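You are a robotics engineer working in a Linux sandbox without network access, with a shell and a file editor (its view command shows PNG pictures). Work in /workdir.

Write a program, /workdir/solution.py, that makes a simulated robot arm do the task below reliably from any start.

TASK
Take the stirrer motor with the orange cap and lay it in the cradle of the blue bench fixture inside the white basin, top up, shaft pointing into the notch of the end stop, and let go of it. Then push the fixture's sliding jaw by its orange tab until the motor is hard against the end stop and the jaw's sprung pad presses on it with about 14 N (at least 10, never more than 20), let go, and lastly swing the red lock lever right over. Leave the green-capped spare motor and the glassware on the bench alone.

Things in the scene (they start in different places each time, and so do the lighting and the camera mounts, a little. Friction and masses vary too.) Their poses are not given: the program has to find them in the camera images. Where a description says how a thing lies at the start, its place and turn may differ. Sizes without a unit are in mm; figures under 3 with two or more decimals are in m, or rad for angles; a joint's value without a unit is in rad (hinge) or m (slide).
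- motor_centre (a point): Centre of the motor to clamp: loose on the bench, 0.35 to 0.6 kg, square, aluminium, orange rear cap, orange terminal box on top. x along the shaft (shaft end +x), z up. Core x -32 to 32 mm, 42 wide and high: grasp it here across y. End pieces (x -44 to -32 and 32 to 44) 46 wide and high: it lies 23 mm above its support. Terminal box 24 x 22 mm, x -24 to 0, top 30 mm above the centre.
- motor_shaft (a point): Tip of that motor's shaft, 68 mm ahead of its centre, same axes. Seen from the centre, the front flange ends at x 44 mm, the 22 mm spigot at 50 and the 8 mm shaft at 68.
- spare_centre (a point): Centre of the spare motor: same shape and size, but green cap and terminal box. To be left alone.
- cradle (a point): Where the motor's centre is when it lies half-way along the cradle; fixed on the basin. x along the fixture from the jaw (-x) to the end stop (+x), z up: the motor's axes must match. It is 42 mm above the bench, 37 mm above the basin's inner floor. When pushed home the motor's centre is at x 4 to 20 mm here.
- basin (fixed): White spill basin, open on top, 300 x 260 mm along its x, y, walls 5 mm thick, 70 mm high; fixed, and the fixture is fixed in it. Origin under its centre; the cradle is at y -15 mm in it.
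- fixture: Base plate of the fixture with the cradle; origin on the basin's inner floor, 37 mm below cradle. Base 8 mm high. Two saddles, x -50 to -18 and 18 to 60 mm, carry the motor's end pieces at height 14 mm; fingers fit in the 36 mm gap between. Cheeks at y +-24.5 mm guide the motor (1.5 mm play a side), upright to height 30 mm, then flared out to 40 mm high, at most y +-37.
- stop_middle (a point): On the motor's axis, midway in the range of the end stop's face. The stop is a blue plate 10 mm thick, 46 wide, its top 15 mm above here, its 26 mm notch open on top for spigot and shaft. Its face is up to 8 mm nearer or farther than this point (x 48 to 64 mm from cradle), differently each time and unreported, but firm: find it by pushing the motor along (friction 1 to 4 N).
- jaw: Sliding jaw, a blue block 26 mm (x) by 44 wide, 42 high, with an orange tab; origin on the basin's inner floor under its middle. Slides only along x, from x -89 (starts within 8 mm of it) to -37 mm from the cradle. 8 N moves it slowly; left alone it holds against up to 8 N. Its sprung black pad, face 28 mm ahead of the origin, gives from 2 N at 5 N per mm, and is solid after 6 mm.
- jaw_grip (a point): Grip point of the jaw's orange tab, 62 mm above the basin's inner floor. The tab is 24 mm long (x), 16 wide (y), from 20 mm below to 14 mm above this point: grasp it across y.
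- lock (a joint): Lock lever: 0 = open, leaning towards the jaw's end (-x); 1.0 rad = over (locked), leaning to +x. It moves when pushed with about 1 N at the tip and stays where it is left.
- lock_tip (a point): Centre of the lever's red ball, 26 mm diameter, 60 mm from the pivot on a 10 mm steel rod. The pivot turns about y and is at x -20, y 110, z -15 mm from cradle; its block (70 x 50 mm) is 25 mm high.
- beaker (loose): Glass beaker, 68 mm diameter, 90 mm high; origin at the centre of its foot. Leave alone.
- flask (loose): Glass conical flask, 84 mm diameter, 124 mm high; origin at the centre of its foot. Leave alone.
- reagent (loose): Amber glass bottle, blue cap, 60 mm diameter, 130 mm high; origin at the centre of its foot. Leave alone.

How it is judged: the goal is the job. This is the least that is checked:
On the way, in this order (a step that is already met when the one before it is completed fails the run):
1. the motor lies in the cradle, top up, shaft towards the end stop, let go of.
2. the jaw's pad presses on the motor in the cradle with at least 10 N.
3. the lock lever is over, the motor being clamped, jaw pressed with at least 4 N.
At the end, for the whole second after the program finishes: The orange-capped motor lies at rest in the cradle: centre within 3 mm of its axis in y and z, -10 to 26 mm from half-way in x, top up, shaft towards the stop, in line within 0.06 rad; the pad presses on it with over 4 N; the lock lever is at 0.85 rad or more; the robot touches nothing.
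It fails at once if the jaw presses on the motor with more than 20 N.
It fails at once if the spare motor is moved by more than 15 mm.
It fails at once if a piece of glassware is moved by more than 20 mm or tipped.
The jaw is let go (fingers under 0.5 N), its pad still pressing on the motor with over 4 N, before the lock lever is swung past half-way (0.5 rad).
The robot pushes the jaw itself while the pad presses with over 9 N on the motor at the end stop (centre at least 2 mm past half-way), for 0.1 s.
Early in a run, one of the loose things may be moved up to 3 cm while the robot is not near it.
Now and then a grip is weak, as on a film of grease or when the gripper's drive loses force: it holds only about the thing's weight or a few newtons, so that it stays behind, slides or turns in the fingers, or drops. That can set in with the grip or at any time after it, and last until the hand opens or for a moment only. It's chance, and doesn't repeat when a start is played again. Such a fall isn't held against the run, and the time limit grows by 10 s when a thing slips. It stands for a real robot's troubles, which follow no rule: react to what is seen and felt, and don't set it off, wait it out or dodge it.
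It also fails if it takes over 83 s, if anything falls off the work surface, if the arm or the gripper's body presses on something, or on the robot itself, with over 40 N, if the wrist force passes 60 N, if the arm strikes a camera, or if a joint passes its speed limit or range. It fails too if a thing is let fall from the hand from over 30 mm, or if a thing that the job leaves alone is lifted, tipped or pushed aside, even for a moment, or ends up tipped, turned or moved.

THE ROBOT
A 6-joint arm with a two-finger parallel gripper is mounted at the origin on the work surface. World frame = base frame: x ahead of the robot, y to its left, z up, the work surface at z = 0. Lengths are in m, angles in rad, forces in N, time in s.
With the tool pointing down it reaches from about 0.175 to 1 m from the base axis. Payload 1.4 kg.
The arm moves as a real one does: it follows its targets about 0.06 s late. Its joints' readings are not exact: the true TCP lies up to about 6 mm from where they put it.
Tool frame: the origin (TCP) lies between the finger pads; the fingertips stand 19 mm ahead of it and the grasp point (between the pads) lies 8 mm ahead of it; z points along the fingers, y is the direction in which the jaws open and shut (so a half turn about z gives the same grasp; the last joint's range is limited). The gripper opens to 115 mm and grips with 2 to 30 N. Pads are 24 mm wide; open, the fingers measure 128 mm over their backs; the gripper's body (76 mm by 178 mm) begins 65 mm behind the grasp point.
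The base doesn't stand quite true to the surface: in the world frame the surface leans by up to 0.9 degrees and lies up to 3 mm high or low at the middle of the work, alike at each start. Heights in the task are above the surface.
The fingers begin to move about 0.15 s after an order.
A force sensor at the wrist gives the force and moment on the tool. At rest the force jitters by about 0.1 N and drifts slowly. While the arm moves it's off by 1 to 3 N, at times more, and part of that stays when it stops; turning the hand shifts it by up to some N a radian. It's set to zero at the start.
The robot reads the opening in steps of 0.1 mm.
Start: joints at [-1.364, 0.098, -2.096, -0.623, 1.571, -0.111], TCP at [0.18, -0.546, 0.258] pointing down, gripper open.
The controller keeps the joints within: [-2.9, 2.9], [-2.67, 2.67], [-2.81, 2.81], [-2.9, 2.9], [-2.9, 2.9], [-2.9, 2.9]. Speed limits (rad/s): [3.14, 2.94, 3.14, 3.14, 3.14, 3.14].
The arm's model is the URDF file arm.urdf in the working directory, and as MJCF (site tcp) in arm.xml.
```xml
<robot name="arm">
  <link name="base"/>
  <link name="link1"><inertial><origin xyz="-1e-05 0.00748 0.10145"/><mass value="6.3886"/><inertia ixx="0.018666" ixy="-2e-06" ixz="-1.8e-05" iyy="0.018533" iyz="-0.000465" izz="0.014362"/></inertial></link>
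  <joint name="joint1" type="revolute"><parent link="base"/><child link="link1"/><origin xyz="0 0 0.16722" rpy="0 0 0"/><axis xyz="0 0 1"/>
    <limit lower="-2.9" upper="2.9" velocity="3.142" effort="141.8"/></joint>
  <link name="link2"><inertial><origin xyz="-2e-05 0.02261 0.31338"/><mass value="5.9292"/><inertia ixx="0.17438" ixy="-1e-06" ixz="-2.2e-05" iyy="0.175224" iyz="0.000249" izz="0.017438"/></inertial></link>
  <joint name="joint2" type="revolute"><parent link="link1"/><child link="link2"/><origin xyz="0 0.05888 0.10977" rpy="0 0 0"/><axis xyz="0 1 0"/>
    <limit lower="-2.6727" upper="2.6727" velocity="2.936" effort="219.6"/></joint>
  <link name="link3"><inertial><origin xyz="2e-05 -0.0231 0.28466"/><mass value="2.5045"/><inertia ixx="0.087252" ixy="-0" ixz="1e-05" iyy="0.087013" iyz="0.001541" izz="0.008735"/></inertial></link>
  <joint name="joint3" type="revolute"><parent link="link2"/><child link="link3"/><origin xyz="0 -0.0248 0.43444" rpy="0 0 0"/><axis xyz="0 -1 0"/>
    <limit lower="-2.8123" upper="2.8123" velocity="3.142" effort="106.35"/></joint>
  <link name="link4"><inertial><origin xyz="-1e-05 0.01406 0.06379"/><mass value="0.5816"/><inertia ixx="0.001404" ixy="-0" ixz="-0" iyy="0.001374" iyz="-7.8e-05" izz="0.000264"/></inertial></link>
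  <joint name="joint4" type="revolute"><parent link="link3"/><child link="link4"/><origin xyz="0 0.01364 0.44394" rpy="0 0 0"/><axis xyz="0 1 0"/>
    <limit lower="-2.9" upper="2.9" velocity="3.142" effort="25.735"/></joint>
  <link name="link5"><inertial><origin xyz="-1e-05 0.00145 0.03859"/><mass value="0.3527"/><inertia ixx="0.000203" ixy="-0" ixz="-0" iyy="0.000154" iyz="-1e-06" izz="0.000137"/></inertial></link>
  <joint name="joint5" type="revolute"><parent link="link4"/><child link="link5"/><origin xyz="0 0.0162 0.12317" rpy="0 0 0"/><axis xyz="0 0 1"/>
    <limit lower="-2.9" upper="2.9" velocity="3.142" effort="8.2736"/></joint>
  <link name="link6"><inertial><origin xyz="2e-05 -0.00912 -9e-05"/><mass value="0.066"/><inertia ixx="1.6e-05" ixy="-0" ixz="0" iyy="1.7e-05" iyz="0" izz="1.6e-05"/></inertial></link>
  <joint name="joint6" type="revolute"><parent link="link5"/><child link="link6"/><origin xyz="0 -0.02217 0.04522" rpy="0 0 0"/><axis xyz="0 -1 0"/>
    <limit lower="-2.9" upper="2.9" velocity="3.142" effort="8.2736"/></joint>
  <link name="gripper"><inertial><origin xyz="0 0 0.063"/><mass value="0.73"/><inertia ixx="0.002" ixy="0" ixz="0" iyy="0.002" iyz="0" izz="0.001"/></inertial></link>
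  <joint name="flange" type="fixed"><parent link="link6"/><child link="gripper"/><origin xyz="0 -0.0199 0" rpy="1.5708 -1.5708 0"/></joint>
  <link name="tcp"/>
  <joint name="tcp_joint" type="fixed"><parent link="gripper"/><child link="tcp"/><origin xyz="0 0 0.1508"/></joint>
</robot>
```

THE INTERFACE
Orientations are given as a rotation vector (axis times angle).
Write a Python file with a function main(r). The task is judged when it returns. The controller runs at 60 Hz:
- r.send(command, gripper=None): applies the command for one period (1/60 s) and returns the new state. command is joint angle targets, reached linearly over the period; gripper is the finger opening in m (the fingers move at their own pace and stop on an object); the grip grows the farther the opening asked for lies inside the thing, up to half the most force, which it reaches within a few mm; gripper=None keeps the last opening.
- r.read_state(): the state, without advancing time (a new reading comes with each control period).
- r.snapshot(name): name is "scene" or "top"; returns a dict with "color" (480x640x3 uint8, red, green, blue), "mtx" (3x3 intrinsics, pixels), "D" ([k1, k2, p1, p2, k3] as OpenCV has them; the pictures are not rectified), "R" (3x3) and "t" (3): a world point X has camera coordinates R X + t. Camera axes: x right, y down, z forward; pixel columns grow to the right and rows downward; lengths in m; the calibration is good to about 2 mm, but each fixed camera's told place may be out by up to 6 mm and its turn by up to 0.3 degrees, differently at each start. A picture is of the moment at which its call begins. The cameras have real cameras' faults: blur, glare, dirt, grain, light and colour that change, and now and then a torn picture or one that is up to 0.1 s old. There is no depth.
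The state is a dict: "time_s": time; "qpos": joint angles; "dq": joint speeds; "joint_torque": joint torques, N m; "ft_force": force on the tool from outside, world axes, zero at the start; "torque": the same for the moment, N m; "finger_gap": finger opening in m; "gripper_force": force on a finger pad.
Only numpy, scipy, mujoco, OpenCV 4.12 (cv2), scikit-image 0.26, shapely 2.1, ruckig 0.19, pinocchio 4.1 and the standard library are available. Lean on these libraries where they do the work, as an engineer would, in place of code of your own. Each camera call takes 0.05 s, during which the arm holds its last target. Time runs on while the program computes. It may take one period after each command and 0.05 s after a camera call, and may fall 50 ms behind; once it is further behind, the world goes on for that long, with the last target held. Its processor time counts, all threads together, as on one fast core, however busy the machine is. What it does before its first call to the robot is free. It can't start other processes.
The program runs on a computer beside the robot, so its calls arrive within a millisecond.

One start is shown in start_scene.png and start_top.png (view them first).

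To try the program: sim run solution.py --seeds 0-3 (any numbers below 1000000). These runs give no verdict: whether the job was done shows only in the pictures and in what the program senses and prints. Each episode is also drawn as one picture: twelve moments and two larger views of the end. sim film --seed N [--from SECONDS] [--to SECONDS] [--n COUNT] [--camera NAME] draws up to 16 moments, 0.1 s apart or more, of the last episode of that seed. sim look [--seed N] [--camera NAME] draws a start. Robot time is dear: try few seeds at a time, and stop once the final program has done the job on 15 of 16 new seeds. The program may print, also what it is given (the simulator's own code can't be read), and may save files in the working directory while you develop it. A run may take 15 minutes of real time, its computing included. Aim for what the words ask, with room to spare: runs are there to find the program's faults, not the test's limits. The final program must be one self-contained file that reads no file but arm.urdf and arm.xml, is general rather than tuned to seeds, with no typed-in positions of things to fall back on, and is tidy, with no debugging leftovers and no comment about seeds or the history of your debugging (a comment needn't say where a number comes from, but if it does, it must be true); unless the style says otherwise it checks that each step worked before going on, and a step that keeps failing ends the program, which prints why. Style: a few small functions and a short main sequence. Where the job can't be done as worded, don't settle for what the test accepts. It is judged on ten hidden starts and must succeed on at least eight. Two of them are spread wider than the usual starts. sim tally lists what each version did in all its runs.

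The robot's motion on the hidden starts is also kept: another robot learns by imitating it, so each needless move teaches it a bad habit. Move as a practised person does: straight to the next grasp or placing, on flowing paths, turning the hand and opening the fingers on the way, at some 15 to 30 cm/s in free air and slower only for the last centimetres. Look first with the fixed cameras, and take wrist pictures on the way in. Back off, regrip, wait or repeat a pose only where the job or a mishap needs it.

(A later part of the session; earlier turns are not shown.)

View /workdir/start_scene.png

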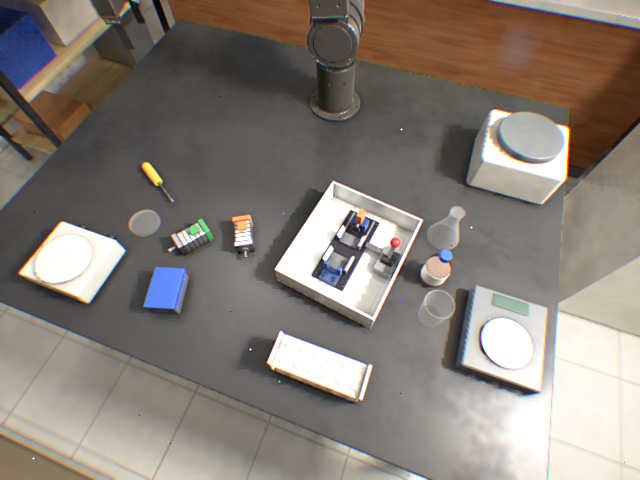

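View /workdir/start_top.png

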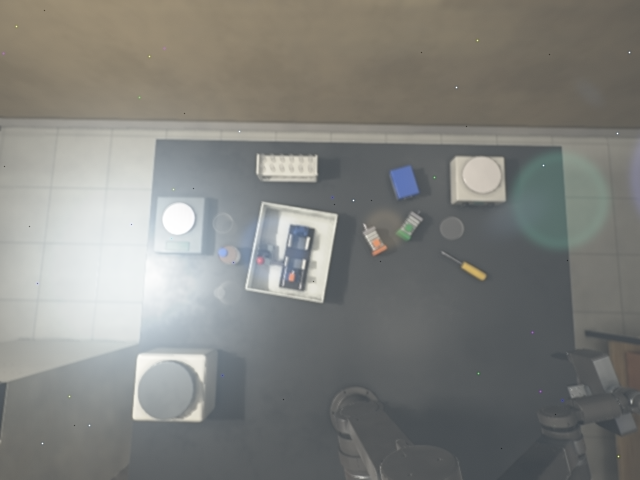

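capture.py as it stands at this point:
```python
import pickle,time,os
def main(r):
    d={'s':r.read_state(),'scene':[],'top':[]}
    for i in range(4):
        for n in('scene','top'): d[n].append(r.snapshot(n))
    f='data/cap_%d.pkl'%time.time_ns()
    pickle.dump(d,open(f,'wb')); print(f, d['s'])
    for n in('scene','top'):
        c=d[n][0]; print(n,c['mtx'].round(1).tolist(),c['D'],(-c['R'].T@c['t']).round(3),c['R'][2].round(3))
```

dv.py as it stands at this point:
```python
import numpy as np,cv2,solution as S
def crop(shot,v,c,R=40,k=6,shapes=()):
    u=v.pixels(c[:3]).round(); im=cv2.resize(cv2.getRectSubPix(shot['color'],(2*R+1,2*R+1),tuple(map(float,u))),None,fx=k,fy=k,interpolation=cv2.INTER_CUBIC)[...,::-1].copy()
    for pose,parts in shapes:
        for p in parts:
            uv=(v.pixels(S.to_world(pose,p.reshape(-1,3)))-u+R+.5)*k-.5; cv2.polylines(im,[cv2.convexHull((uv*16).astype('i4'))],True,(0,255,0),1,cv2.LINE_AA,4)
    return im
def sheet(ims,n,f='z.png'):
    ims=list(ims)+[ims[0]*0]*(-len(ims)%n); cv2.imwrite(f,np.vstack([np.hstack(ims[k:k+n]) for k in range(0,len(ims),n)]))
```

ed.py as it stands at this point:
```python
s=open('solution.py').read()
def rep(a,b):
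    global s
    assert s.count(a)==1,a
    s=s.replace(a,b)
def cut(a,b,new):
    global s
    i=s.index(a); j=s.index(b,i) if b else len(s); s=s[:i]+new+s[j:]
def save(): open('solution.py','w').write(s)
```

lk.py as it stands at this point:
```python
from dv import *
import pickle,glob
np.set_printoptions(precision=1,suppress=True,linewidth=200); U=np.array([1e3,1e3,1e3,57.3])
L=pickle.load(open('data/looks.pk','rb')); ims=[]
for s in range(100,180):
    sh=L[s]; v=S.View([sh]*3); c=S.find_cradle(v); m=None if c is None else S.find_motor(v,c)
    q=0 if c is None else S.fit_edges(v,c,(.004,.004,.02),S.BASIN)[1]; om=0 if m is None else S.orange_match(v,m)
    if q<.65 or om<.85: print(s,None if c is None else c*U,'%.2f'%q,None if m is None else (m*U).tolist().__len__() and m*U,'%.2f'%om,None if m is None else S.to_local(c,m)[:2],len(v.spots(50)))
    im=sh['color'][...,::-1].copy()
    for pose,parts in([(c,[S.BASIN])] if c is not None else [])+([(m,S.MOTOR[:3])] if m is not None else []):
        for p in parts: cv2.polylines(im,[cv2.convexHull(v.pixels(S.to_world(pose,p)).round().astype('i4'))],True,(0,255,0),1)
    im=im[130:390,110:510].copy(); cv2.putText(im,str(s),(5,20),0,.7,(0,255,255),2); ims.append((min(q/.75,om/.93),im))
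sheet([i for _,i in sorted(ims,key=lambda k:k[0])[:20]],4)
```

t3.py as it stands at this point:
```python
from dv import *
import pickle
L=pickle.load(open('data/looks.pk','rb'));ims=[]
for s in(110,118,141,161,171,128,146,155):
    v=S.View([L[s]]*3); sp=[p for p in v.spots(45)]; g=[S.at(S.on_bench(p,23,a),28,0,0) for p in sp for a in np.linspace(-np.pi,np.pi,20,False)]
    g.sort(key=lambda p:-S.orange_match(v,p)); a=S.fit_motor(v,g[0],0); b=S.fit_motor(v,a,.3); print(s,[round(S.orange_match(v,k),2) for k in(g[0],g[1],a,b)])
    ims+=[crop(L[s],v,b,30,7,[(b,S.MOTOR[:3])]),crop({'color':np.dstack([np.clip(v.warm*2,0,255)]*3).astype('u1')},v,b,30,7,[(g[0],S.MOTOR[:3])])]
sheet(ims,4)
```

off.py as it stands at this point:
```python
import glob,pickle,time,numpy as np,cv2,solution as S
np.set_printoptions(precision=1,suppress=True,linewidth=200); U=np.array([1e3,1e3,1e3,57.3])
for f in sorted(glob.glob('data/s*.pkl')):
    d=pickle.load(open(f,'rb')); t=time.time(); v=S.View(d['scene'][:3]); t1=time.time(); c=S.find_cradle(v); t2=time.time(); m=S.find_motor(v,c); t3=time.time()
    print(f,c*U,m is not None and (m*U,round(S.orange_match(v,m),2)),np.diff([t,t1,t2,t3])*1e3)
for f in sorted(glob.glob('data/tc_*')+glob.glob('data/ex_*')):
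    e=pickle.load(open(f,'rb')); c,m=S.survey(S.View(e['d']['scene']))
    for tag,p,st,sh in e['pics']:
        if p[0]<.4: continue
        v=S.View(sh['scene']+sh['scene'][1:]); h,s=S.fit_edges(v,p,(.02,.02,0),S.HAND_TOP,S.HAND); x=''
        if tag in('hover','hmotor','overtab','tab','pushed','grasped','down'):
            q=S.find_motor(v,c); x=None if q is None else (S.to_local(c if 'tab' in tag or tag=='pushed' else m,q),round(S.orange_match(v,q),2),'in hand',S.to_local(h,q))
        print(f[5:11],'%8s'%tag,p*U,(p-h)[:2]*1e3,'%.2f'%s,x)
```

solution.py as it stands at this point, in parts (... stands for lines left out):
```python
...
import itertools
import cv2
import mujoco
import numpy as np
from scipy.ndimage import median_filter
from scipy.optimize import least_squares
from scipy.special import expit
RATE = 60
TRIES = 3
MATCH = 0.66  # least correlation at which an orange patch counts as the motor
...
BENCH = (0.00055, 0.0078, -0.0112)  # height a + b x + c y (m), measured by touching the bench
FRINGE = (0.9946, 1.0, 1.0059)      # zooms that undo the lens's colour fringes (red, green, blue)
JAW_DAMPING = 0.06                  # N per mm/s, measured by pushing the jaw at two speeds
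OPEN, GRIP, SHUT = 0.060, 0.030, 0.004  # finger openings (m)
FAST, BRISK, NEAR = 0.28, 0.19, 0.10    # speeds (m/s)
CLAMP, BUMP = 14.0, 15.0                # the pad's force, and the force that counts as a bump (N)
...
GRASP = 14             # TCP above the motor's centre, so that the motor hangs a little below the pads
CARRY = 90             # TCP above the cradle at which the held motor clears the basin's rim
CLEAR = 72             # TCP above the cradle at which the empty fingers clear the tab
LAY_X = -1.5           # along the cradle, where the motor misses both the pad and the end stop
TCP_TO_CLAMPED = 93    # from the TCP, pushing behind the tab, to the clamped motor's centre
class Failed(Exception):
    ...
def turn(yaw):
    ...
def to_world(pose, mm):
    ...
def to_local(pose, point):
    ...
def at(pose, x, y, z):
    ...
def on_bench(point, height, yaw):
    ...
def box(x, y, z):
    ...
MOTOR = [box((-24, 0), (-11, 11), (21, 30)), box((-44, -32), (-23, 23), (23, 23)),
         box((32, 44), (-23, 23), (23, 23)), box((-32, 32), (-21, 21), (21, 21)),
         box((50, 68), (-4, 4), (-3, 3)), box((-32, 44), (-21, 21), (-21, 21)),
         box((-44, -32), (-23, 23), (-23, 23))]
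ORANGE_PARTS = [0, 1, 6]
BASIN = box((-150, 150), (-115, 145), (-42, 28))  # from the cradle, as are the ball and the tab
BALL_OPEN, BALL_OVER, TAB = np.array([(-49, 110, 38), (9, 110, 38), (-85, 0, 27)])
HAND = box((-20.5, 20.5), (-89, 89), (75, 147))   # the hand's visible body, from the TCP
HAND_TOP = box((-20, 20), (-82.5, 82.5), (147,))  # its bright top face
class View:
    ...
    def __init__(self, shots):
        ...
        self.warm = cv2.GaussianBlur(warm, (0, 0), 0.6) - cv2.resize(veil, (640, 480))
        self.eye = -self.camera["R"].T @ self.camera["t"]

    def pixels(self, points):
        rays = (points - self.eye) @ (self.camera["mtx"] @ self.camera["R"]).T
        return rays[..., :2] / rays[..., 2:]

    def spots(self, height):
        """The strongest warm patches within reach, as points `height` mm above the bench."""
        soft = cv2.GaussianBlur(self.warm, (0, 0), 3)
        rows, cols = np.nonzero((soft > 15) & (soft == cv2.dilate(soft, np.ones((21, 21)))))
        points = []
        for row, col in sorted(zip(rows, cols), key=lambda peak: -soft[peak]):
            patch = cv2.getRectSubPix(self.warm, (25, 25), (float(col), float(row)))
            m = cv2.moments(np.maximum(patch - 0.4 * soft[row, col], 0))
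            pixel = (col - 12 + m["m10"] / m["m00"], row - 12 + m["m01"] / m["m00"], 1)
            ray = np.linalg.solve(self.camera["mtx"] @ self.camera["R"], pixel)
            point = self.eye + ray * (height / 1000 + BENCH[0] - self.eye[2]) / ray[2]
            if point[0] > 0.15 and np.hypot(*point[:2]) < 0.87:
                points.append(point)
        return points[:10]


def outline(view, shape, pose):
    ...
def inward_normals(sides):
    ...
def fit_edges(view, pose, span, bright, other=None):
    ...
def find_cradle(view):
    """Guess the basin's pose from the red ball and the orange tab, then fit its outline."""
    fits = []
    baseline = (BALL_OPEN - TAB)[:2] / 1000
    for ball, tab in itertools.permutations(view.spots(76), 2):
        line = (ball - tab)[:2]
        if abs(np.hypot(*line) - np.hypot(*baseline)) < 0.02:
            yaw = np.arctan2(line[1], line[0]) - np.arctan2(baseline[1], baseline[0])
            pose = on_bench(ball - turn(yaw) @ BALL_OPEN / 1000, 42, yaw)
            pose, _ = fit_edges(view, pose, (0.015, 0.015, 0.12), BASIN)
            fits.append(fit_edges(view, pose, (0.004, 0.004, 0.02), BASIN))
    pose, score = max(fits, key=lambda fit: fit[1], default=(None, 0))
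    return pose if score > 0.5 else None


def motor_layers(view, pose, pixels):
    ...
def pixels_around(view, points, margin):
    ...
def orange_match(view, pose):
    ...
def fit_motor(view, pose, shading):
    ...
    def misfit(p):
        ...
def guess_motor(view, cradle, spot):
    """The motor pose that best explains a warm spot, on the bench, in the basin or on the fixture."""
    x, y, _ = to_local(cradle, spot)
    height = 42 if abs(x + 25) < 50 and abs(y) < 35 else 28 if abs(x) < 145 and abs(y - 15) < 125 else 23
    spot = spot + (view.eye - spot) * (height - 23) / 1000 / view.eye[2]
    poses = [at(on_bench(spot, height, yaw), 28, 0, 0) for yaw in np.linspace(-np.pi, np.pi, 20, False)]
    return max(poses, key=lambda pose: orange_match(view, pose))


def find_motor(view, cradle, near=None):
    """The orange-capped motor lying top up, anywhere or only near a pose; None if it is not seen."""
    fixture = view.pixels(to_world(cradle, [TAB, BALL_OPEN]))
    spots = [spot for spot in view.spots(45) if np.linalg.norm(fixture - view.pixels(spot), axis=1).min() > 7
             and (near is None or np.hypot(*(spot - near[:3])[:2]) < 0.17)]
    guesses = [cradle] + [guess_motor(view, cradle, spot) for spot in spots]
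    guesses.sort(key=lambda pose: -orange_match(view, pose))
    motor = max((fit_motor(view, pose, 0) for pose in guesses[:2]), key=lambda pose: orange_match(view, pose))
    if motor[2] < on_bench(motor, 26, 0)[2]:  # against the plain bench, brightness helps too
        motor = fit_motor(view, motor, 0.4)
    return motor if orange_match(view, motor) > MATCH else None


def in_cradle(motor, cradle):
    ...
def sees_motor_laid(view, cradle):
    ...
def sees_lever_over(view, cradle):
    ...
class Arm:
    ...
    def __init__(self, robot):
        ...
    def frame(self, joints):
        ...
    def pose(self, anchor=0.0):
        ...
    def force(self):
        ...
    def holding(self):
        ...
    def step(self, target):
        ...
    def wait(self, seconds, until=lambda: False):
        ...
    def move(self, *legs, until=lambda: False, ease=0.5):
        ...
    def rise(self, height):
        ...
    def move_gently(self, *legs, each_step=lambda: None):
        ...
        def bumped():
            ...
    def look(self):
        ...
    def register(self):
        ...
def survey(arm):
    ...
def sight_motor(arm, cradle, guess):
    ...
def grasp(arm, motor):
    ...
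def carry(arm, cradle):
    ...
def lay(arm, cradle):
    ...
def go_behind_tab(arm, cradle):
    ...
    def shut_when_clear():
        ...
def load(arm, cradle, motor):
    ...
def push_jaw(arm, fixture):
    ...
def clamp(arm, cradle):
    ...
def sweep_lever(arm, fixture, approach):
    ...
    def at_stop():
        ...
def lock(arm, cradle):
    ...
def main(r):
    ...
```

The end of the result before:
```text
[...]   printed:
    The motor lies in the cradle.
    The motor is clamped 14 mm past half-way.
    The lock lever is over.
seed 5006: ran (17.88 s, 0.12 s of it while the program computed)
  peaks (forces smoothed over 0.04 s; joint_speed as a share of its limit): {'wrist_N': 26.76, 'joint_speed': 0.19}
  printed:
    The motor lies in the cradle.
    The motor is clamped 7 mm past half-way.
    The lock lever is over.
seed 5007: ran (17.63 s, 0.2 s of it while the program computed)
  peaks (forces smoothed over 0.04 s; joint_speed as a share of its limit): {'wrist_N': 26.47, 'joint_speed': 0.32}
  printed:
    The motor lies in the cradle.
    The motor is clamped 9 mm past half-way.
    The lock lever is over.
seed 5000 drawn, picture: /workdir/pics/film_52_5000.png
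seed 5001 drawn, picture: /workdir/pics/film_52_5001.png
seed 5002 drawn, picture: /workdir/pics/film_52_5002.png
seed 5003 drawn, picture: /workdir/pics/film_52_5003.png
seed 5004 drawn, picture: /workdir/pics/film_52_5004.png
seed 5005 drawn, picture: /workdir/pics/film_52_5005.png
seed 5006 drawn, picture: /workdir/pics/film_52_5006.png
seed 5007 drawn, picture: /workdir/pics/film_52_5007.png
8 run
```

```bash
cd /workdir; sim run solution.py --seeds 5008-5015 | grep -v drawn; python -c "
import cv2,glob,numpy as np
ims=[]
for s in range(5000,5016):
    im=cv2.imread(glob.glob(f'pics/film_*_{s}.png')[0])[675:,600:][130:380,90:500]; im=cv2.resize(im,None,fx=1.2,fy=1.2,interpolation=cv2.INTER_CUBIC); cv2.putText(im,str(s),(5,20),0,.7,(0,255,255),2); ims.append(im)
cv2.imwrite('z.png',np.vstack([np.hstack(ims[k:k+4]) for k in range(0,16,4)]))"; sim tally solution.py
```

View /workdir/z.png

```text
seed 5008: ran (17.72 s, 0.16 s of it while the program computed)
  peaks (forces smoothed over 0.04 s; joint_speed as a share of its limit): {'wrist_N': 26.43, 'joint_speed': 0.19}
  printed:
    The motor lies in the cradle.
    The motor is clamped 8 mm past half-way.
    The lock lever is over.
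seed 5009: ran (17.94 s, 0.12 s of it while the program computed)
  peaks (forces smoothed over 0.04 s; joint_speed as a share of its limit): {'wrist_N': 25.7, 'joint_speed': 0.22}
  printed:
    The motor lies in the cradle.
    The motor is clamped 9 mm past half-way.
    The lock lever is over.
seed 5010: ran (17.64 s, 0.14 s of it while the program computed)
  peaks (forces smoothed over 0.04 s; joint_speed as a share of its limit): {'wrist_N': 26.76, 'joint_speed': 0.17}
  printed:
    The motor lies in the cradle.
    The motor is clamped 7 mm past half-way.
    The lock lever is over.
seed 5011: ran (1.75 s)
  peaks (forces smoothed over 0.04 s; joint_speed as a share of its limit): {'wrist_N': 0.02, 'joint_speed': 0.0}
  printed:
    Stopped: cannot find the basin and the motor
seed 5012: ran (17.43 s, 0.1 s of it while the program computed)
  peaks (forces smoothed over 0.04 s; joint_speed as a share of its limit): {'wrist_N': 26.36, 'joint_speed': 0.21}
  printed:
    The motor lies in the cradle.
    The motor is clamped 5 mm past half-way.
    The lock lever is over.
seed 5013: ran (17.74 s, 0.14 s of it while the program computed)
  peaks (forces smoothed over 0.04 s; joint_speed as a share of its limit): {'wrist_N': 26.13, 'joint_speed': 0.26}
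  printed:
    The motor lies in the cradle.
    The motor is clamped 14 mm past half-way.
    The lock lever is over.
seed 5014: ran (17.56 s, 0.16 s of it while the program computed)
  peaks (forces smoothed over 0.04 s; joint_speed as a share of its limit): {'wrist_N': 26.09, 'joint_speed': 0.23}
  printed:
    The motor lies in the cradle.
    The motor is clamped 10 mm past half-way.
    The lock lever is over.
seed 5015: ran (17.65 s, 0.13 s of it while the program computed)
  peaks (forces smoothed over 0.04 s; joint_speed as a share of its limit): {'wrist_N': 26.36, 'joint_speed': 0.21}
  printed:
    The motor lies in the cradle.
    The motor is clamped 9 mm past half-way.
    The lock lever is over.
8 run
version 1, capture.py: 12 runs, on seeds 0-11; peak wrist force 0 N, highest fall 0 mm, largest shift of a thing to be left alone 0 mm
version 2, ex1.py: 2 runs, on seeds 7,9; peak wrist force 65 N, highest fall 2 mm, largest shift of a thing to be left alone 0 mm
version 3, ex2.py: 4 runs, on seeds 0-1,5,7; peak wrist force 42 N, highest fall 0 mm, largest shift of a thing to be left alone 0 mm
version 4, dev.py: 17 runs, on seeds 3,7,9,20-26,110,118,128,146,170-171; peak wrist force 34 N, highest fall 6 mm, largest shift of a thing to be left alone 0 mm
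version 5, fault_a.py: 1 runs, on seeds 146; peak wrist force 27 N, highest fall 3 mm, largest shift of a thing to be left alone 0 mm
version 6, fault_b.py: 3 runs, on seeds 34,128; peak wrist force 61 N, highest fall 66 mm, largest shift of a thing to be left alone 0 mm
version 7, fault_c.py: 1 runs, on seeds 31; peak wrist force 6 N, highest fall 31 mm, largest shift of a thing to be left alone 32 mm
version 8, fault_d.py: 1 runs, on seeds 32; peak wrist force 26 N, highest fall 31 mm, largest shift of a thing to be left alone 0 mm
version 9, fault_e.py: 2 runs, on seeds 33; peak wrist force 42 N, highest fall 17 mm, largest shift of a thing to be left alone 27 mm
version 10, probe.py: 1 runs, on seeds 40; peak wrist force 27 N, highest fall 0 mm, largest shift of a thing to be left alone 0 mm
version 11, solution.py as it stands: 16 runs, on seeds 5000-5015; peak wrist force 27 N, highest fall 0 mm, largest shift of a thing to be left alone 0 mm
Traceback (most recent call last):
  File "<string>", line 5, in <module>
    im=cv2.imread(glob.glob(f'pics/film_*_{s}.png')[0])[675:,600:][130:380,90:500]; im=cv2.resize(im,None,fx=1.2,fy=1.2,interpolation=cv2.INTER_CUBIC); cv2.putText(im,str(s),(5,20),0,.7,(0,255,255),2); ims.append(im)
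                  ~~~~~~~~~~~~~~~~~~~~~~~~~~~~~~~~~^^^
IndexError: list index out of range
```

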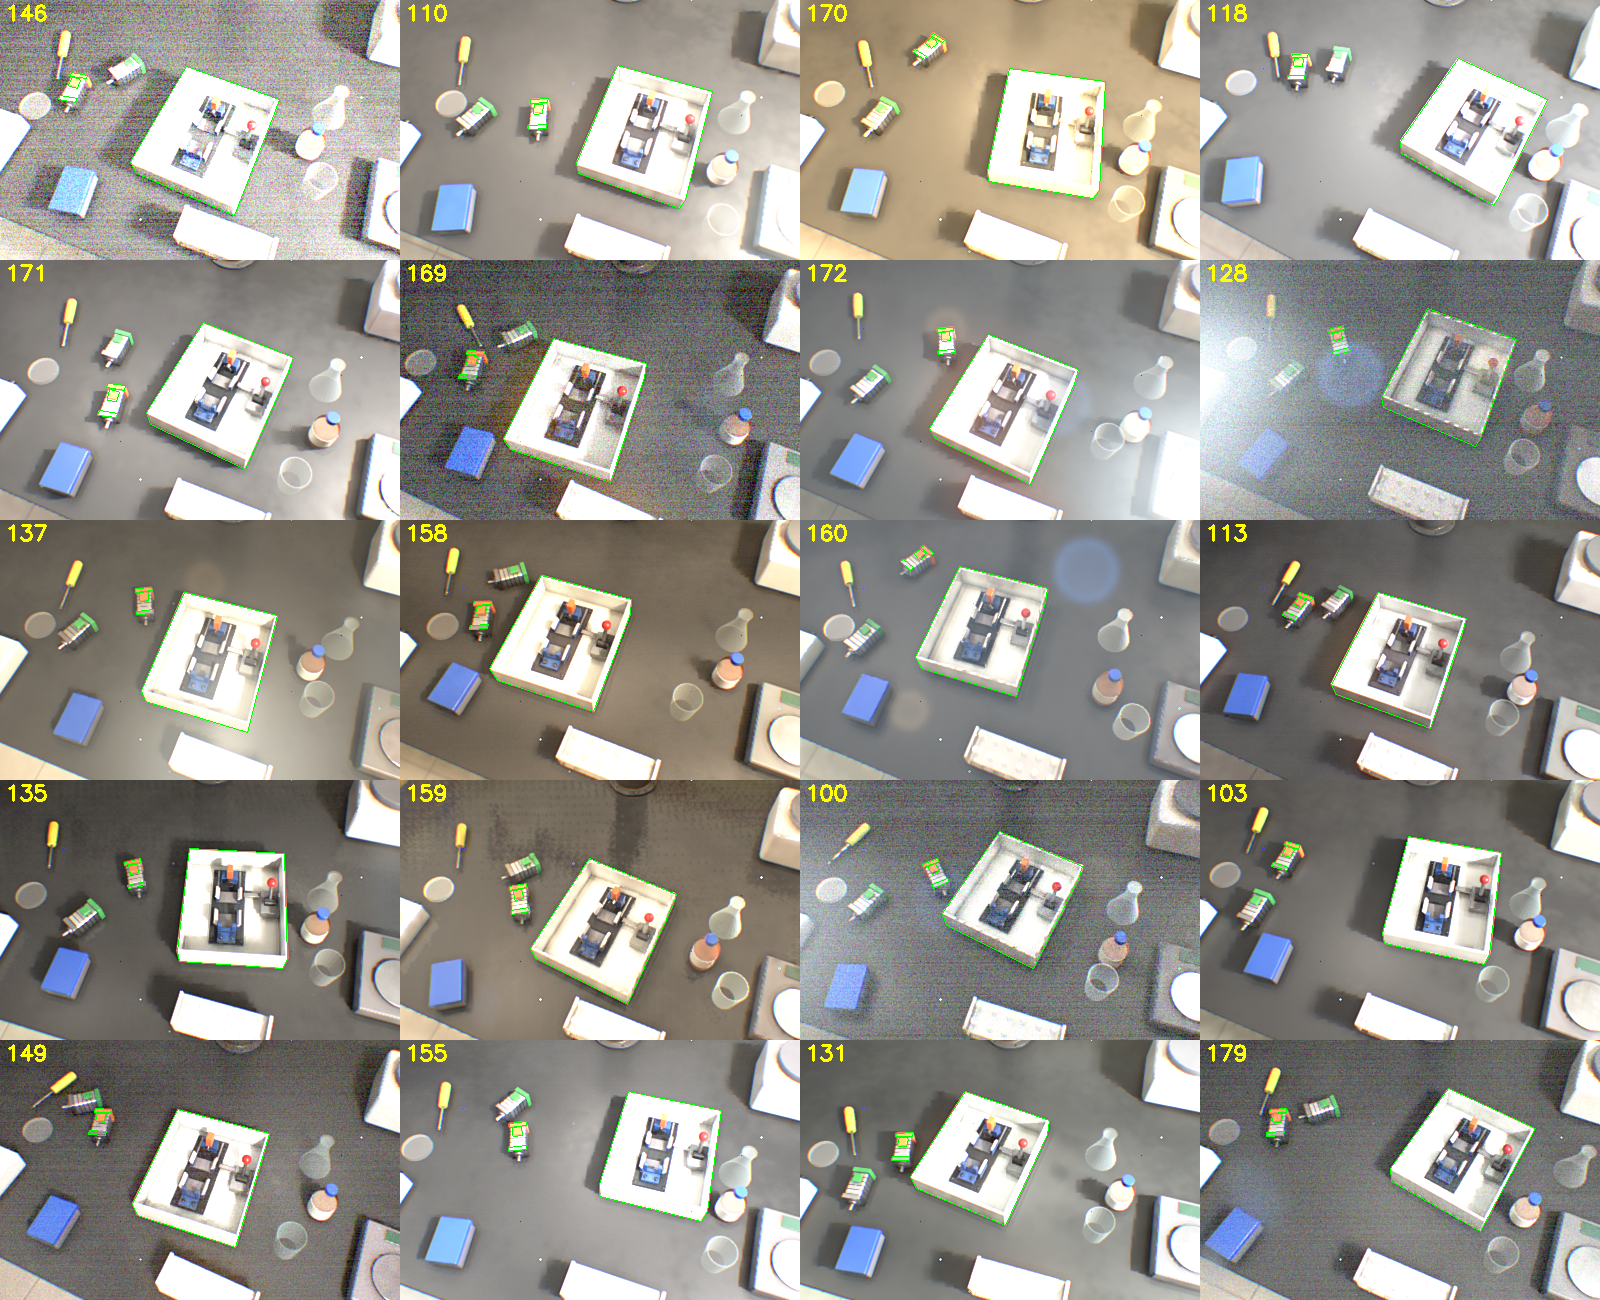

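```bash
cd /workdir; sim run capture.py --seeds 5011 | grep -o 'data/cap[^ ]*' > f.txt; mv $(cat f.txt) data/s5011.pkl; cat > t9.py <<'E'
from dv import *
import pickle,itertools
np.set_printoptions(precision=3,suppress=True)
d=pickle.load(open('data/s5011.pkl','rb')); v=S.View(d['scene'][:3]); print(np.array(v.spots(76))); c=S.find_cradle(v); print(c)
if c is not None: print(S.find_motor(v,c),[(S.to_local(c,p),S.orange_match(v,S.fit_motor(v,S.guess_motor(v,c,p),0))) for p in v.spots(45)])
cv2.imwrite('z.png',cv2.resize(np.hstack([d['scene'][1]['color'][...,::-1],np.dstack([np.clip(v.warm*2,0,255)]*3).astype('u1')]),None,fx=1.5,fy=1.5))
E
python t9.py
```

View /workdir/z.png

```text
[[ 0.182 -0.69   0.077]
 [ 0.506  0.191  0.077]
 [ 0.45  -0.686  0.077]
 [ 0.505 -0.187  0.077]
 [ 0.762  0.249  0.077]
 [ 0.533  0.298  0.077]
 [ 0.46  -0.326  0.077]
 [ 0.66   0.153  0.077]
 [ 0.581  0.175  0.077]
 [ 0.427 -0.346  0.077]]
None
```

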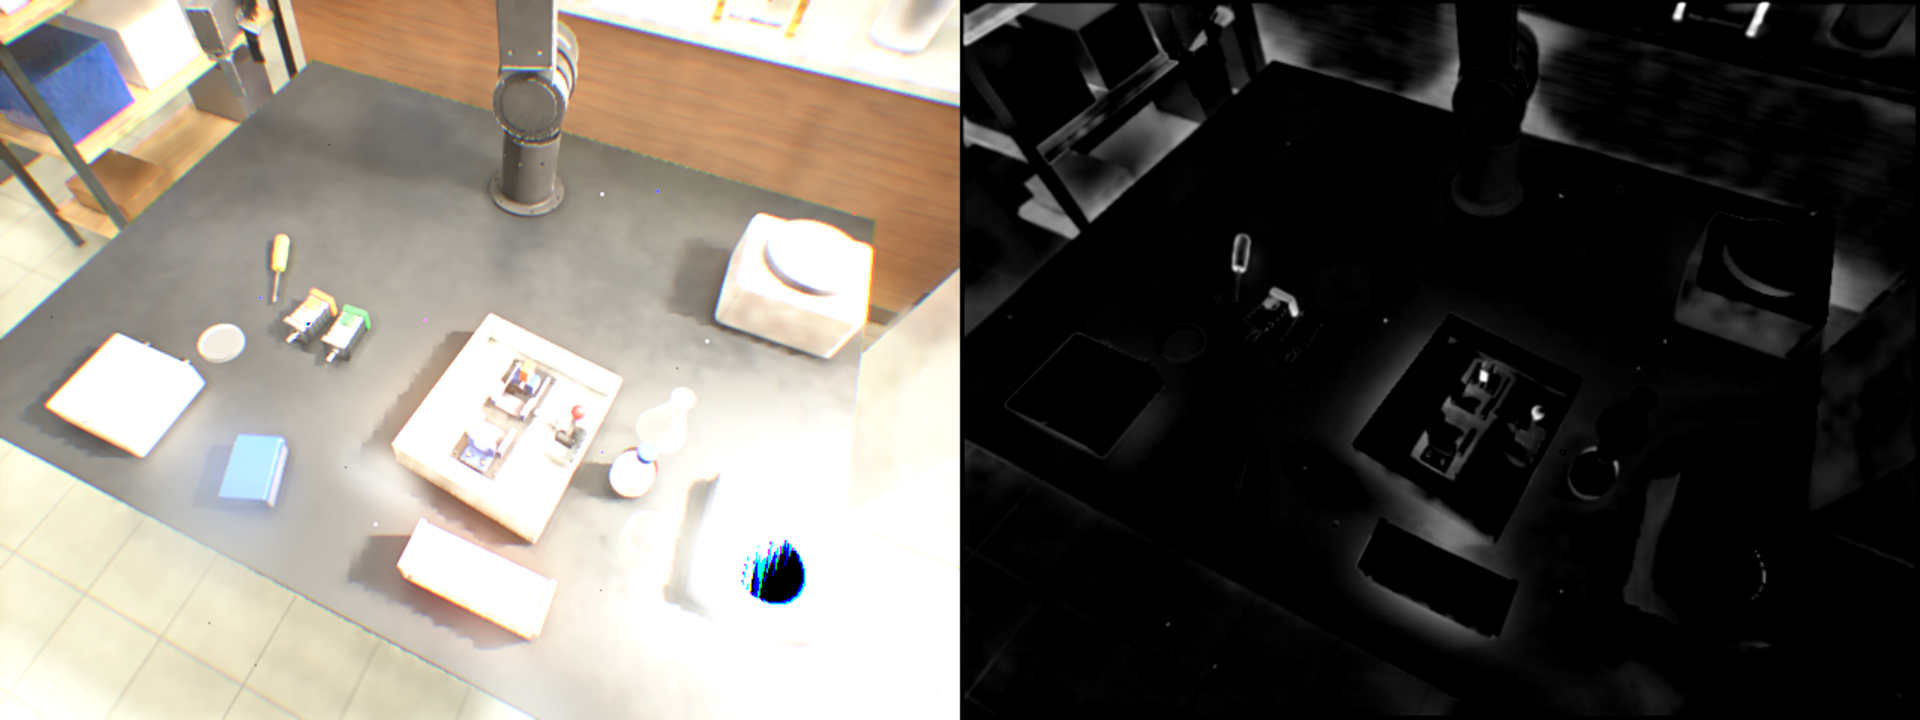

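```bash
cd /workdir; python - <<'E'
from ed import *
cut("            yaw = np.arctan2(line","    pose, score = max",'''            heading = np.arctan2(line[1], line[0]) - np.arctan2(baseline[1], baseline[0])
            for yaw in heading + np.array([-0.3, -0.15, 0, 0.15, 0.3]):  # glare can displace the tab's spot
                pose = on_bench(ball - turn(yaw) @ BALL_OPEN / 1000, 42, yaw)
                fits.append(fit_edges(view, pose, (0.015, 0.015, 0.1), BASIN))
    if not fits:
        return None
''')
cut("    pose, score = max(fits","    return pose if","    pose, score = fit_edges(view, max(fits, key=lambda fit: fit[1])[0], (0.004, 0.004, 0.02), BASIN)\n")
save()
E
cat >> t9.py <<'E'
import time;t=time.time();S.find_cradle(v);print(time.time()-t,S.fit_edges(v,c,(.004,.004,.02),S.BASIN)[1]); m=S.find_motor(v,c)
sheet([crop(d['scene'][1],v,c,85,4,[(c,[S.BASIN])]),crop(d['scene'][1],v,m,42,8,[(m,S.MOTOR[:3]+[S.box((-12,12),(30,36.5),(-5,)),S.box((-12,12),(-30,-36.5),(-5,))])])[:684,:684].copy() if 0 else cv2.resize(crop(d['scene'][1],v,m,42,8,[(m,S.MOTOR[:3]+[S.box((-12,12),(30,36.5),(21,)),S.box((-12,12),(-30,-36.5),(21,))])]),(684,684))],2,'z2.png')
E
OMP_NUM_THREADS=1 python t9.py;  OMP_NUM_THREADS=1 python lk.py
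```

View /workdir/z2.png

```text
[[ 0.182 -0.69   0.077]
 [ 0.506  0.191  0.077]
 [ 0.45  -0.686  0.077]
 [ 0.505 -0.187  0.077]
 [ 0.762  0.249  0.077]
 [ 0.533  0.298  0.077]
 [ 0.46  -0.326  0.077]
 [ 0.66   0.153  0.077]
 [ 0.581  0.175  0.077]
 [ 0.427 -0.346  0.077]]
[ 0.564  0.185  0.045 -0.131]
None [(array([-289.361, -959.926,    0.596]), np.float64(0.43770330105842603)), (array([-74.614,  -8.048,   0.596]), np.float64(0.46994711010526624)), (array([ -13.206, -919.125,    0.596]), np.float64(0.4013766441877927)), (array([ -24.423, -398.447,    0.596]), np.float64(0.5571673190949817)), (array([181.26 ,  85.968,   0.596]), np.float64(0.5559129191216362)), (array([-62.179, 105.279,   0.596]), np.float64(0.6561787050138688)), (array([ -51.979, -546.815,    0.596]), np.float64(0.630489113372182)), (array([ 88.468, -27.259,   0.596]), np.float64(0.5517755718480791)), (array([  4.706, -14.438,   0.596]), np.float64(0.6083039602613499)), (array([ -83.854, -572.483,    0.596]), np.float64(0.5680656056053389))]
0.14818692207336426 0.67064625
110 [551.1 213.4  44.5   2.7] 0.80 [611.4 -46.3  28.7  23.9] 0.82 [  48.2 -262.2] 10
146 [575.6 120.   45.8  -1.7] 0.81 [ 583.  -250.8   30.8   10.6] 0.76 [  18.6 -370.4] 10
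170 [539.9 216.3  44.4  12.3] 0.82 [ 417.6 -179.4   28.4  -15.3] 0.84 [-203.5 -360.6] 10
Traceback (most recent call last):
  File "/workdir/t9.py", line 8, in <module>
    sheet([crop(d['scene'][1],v,c,85,4,[(c,[S.BASIN])]),crop(d['scene'][1],v,m,42,8,[(m,S.MOTOR[:3]+[S.box((-12,12),(30,36.5),(-5,)),S.box((-12,12),(-30,-36.5),(-5,))])])[:684,:684].copy() if 0 else cv2.resize(crop(d['scene'][1],v,m,42,8,[(m,S.MOTOR[:3]+[S.box((-12,12),(30,36.5),(21,)),S.box((-12,12),(-30,-36.5),(21,))])]),(684,684))],2,'z2.png')
                                                                                                                                                                                                                  ~~~~^^^^^^^^^^^^^^^^^^^^^^^^^^^^^^^^^^^^^^^^^^^^^^^^^^^^^^^^^^^^^^^^^^^^^^^^^^^^^^^^^^^^^^^^^^^^^^^^^^^^^^^^^^^^^^
  File "/workdir/dv.py", line 3, in crop
    u=v.pixels(c[:3]).round(); im=cv2.resize(cv2.getRectSubPix(shot['color'],(2*R+1,2*R+1),tuple(map(float,u))),None,fx=k,fy=k,interpolation=cv2.INTER_CUBIC)[...,::-1].copy()
               ~^^^^
TypeError: 'NoneType' object is not subscriptable
```

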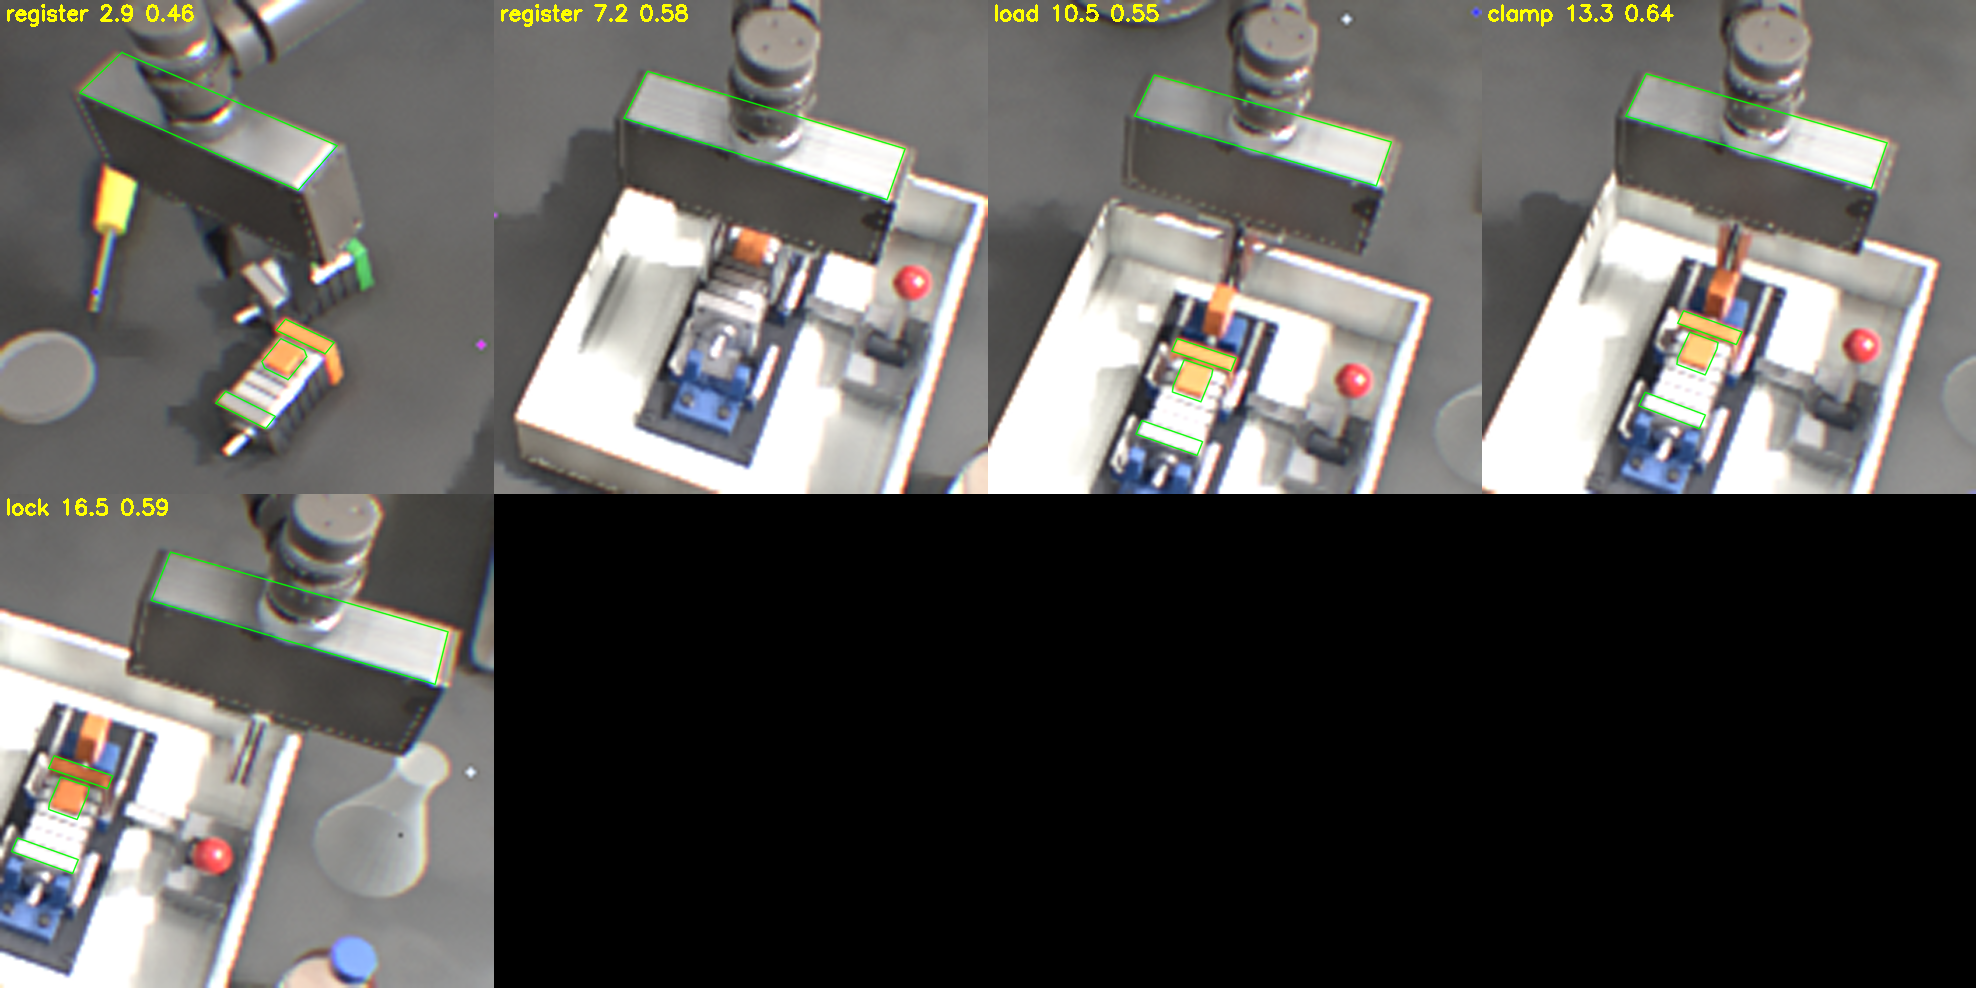

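```bash
cd /workdir; cat > t9.py <<'E'
from dv import *
import pickle
d=pickle.load(open('data/s5011.pkl','rb')); v=S.View(d['scene'][:3]); c=S.find_cradle(v); p=v.spots(45)[3]; g=S.guess_motor(v,c,p); m=S.fit_motor(v,S.fit_motor(v,g,0),.4)
print(g,m,S.orange_match(v,g),S.orange_match(v,m),[x['color'].mean() for x in d['scene']])
W={'color':np.dstack([np.clip(v.warm*2,0,255)]*3).astype('u1')}
sheet([crop(d['scene'][1],v,m,35,9),crop(W,v,m,35,9,[(m,S.MOTOR[:3]),]),cv2.resize(d['top'][0]['color'][100:380,200:480,::-1],(639,639))],3)
E
python t9.py
```

View /workdir/z.png

```text
[ 0.50378601 -0.18433232  0.02966939  0.9424778 ] [ 0.50183726 -0.18812283  0.02966939  0.92291253] 0.5603089774296319 0.5297475185756628 [np.float64(192.69294596354166), np.float64(193.51367404513888), np.float64(194.39385091145834), np.float64(194.74133897569445)]
```

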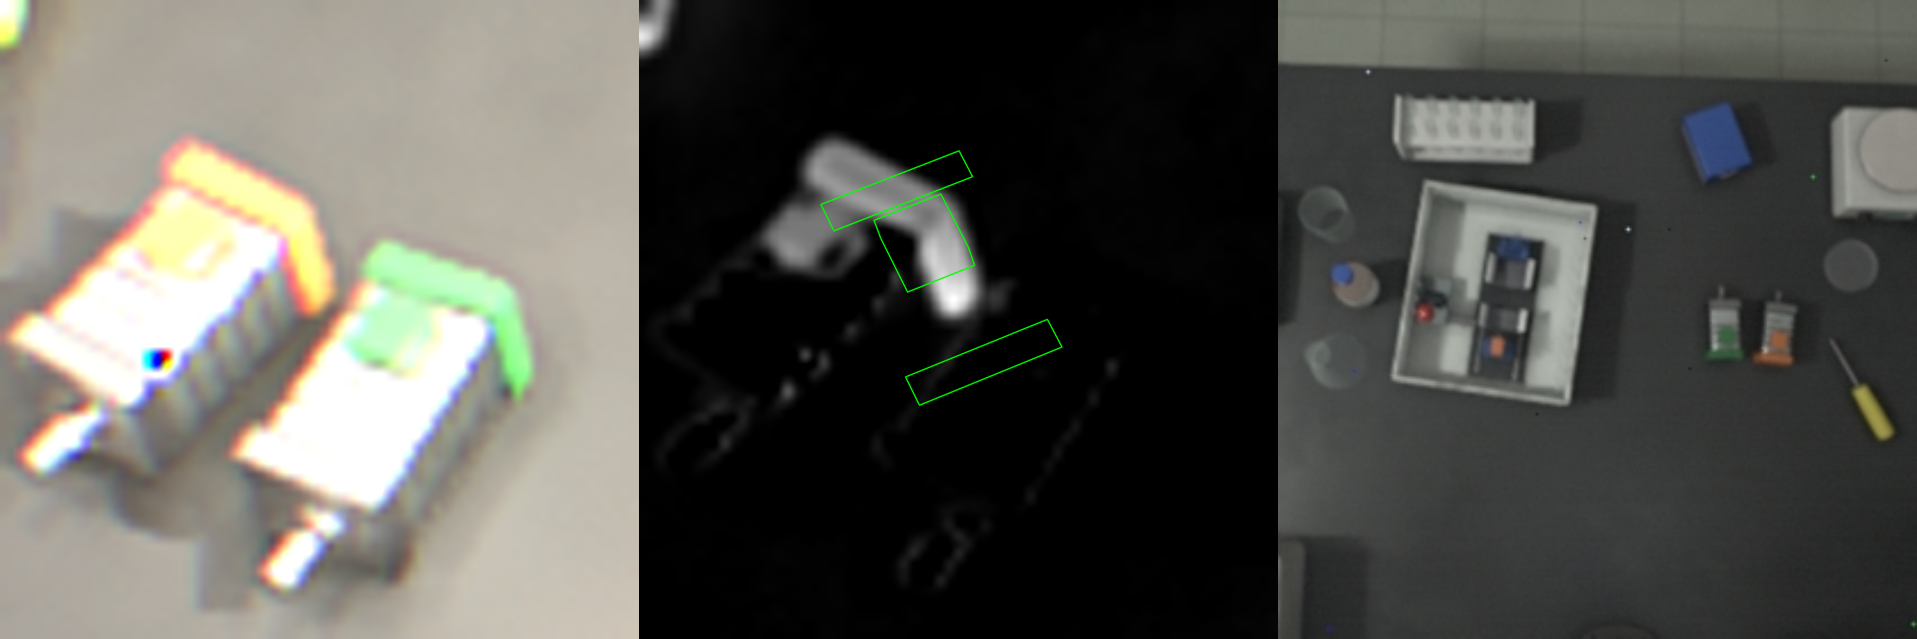

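```bash
cd /workdir; cp solution.py sol_v4.py; python - <<'E'
from ed import *
rep('''    def spots(self, height):''','''    def point(self, pixel, z):
        ray = np.linalg.solve(self.camera["mtx"] @ self.camera["R"], (*pixel, 1))
        return self.eye + ray * (z - self.eye[2]) / ray[2]

    def spots(self, height):''')
cut("            pixel = (col - 12","            if point[0]",'''            pixel = (col - 12 + m["m10"] / m["m00"], row - 12 + m["m01"] / m["m00"])
            point = self.point(pixel, height / 1000)
''')
cut("    spot = spot + (view.eye","def find_motor",'''    centre = np.rint(view.pixels(spot))
    z = on_bench(spot, height + 22, 0)[2]
    window = centre + np.mgrid[-17:18, -17:18].T.reshape(-1, 2)
    patch = np.tanh(cv2.getRectSubPix(view.warm, (51, 51), tuple(centre)) / 80)
    guesses = []
    for yaw in np.linspace(-np.pi, np.pi, 20, False):
        drawn = motor_layers(view, at(np.r_[view.point(centre, z), yaw], 28, 0, -22), window)
        template = drawn[:, ORANGE_PARTS].sum(1).reshape(35, 35).astype(np.float32)
        _, score, _, corner = cv2.minMaxLoc(cv2.matchTemplate(patch, template, cv2.TM_CCOEFF_NORMED))
        guesses.append((score, at(np.r_[view.point(centre + corner - 8, z), yaw], 28, 0, -22)))
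    return max(guesses, key=lambda guess: guess[0])[1]


''')
save()
E
cat > t10.py <<'E'
from dv import *
import pickle,glob,time,sol_v4 as O
from multiprocessing import Pool
L=pickle.load(open('data/looks.pk','rb')); J=[(s,[x]*3,None) for s,x in L.items()]
J+=[(f,pickle.load(open(f,'rb'))['scene'][:3],None) for f in glob.glob('data/s*.pkl')]
for f in glob.glob('data/r_*'):
    e=pickle.load(open(f,'rb')); J+=[(f+t,sh,(e['cradle'],p)) for t,tm,p,sh in e['pics'][1:] if t in('register','load')]
def job(j):
    n,sh,k=j; v=S.View(sh); t=time.time(); c=S.find_cradle(v) if k is None else k[0]; near=None if k is None else k[1]; m=S.find_motor(v,c,near); t=time.time()-t; o=O.find_motor(v,c,near)
    f=lambda m:None if m is None else (S.to_local(c,m)[:2].round(1).tolist(),round(float(m[3]),2),round(float(S.orange_match(v,m)),2))
    if (m is None)!=(o is None) or (m is not None and(np.abs(m-o)*[1e3,1e3,1e3,40]).max()>1.5): print(n,f(m),f(o),flush=True)
    return t,k is None,m is None
X=np.array(Pool(4).map(job,J)); print(len(X),'survey s',X[X[:,1]>0,0].mean(),'misses',X[X[:,1]>0,2].sum(),'look s',X[X[:,1]==0,0].mean())
E
OMP_NUM_THREADS=1 python t10.py
```

```text
data/s5011.pkl ([8.9, -415.0], -0.1, 0.83) None
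data/r_529_218.pklload ([-0.8, -0.1], 0.2, 0.69) ([-1.3, -0.8], 0.29, 0.7)
156 survey s 0.2564784685770671 misses 0.0 look s 0.06205531907460046
```

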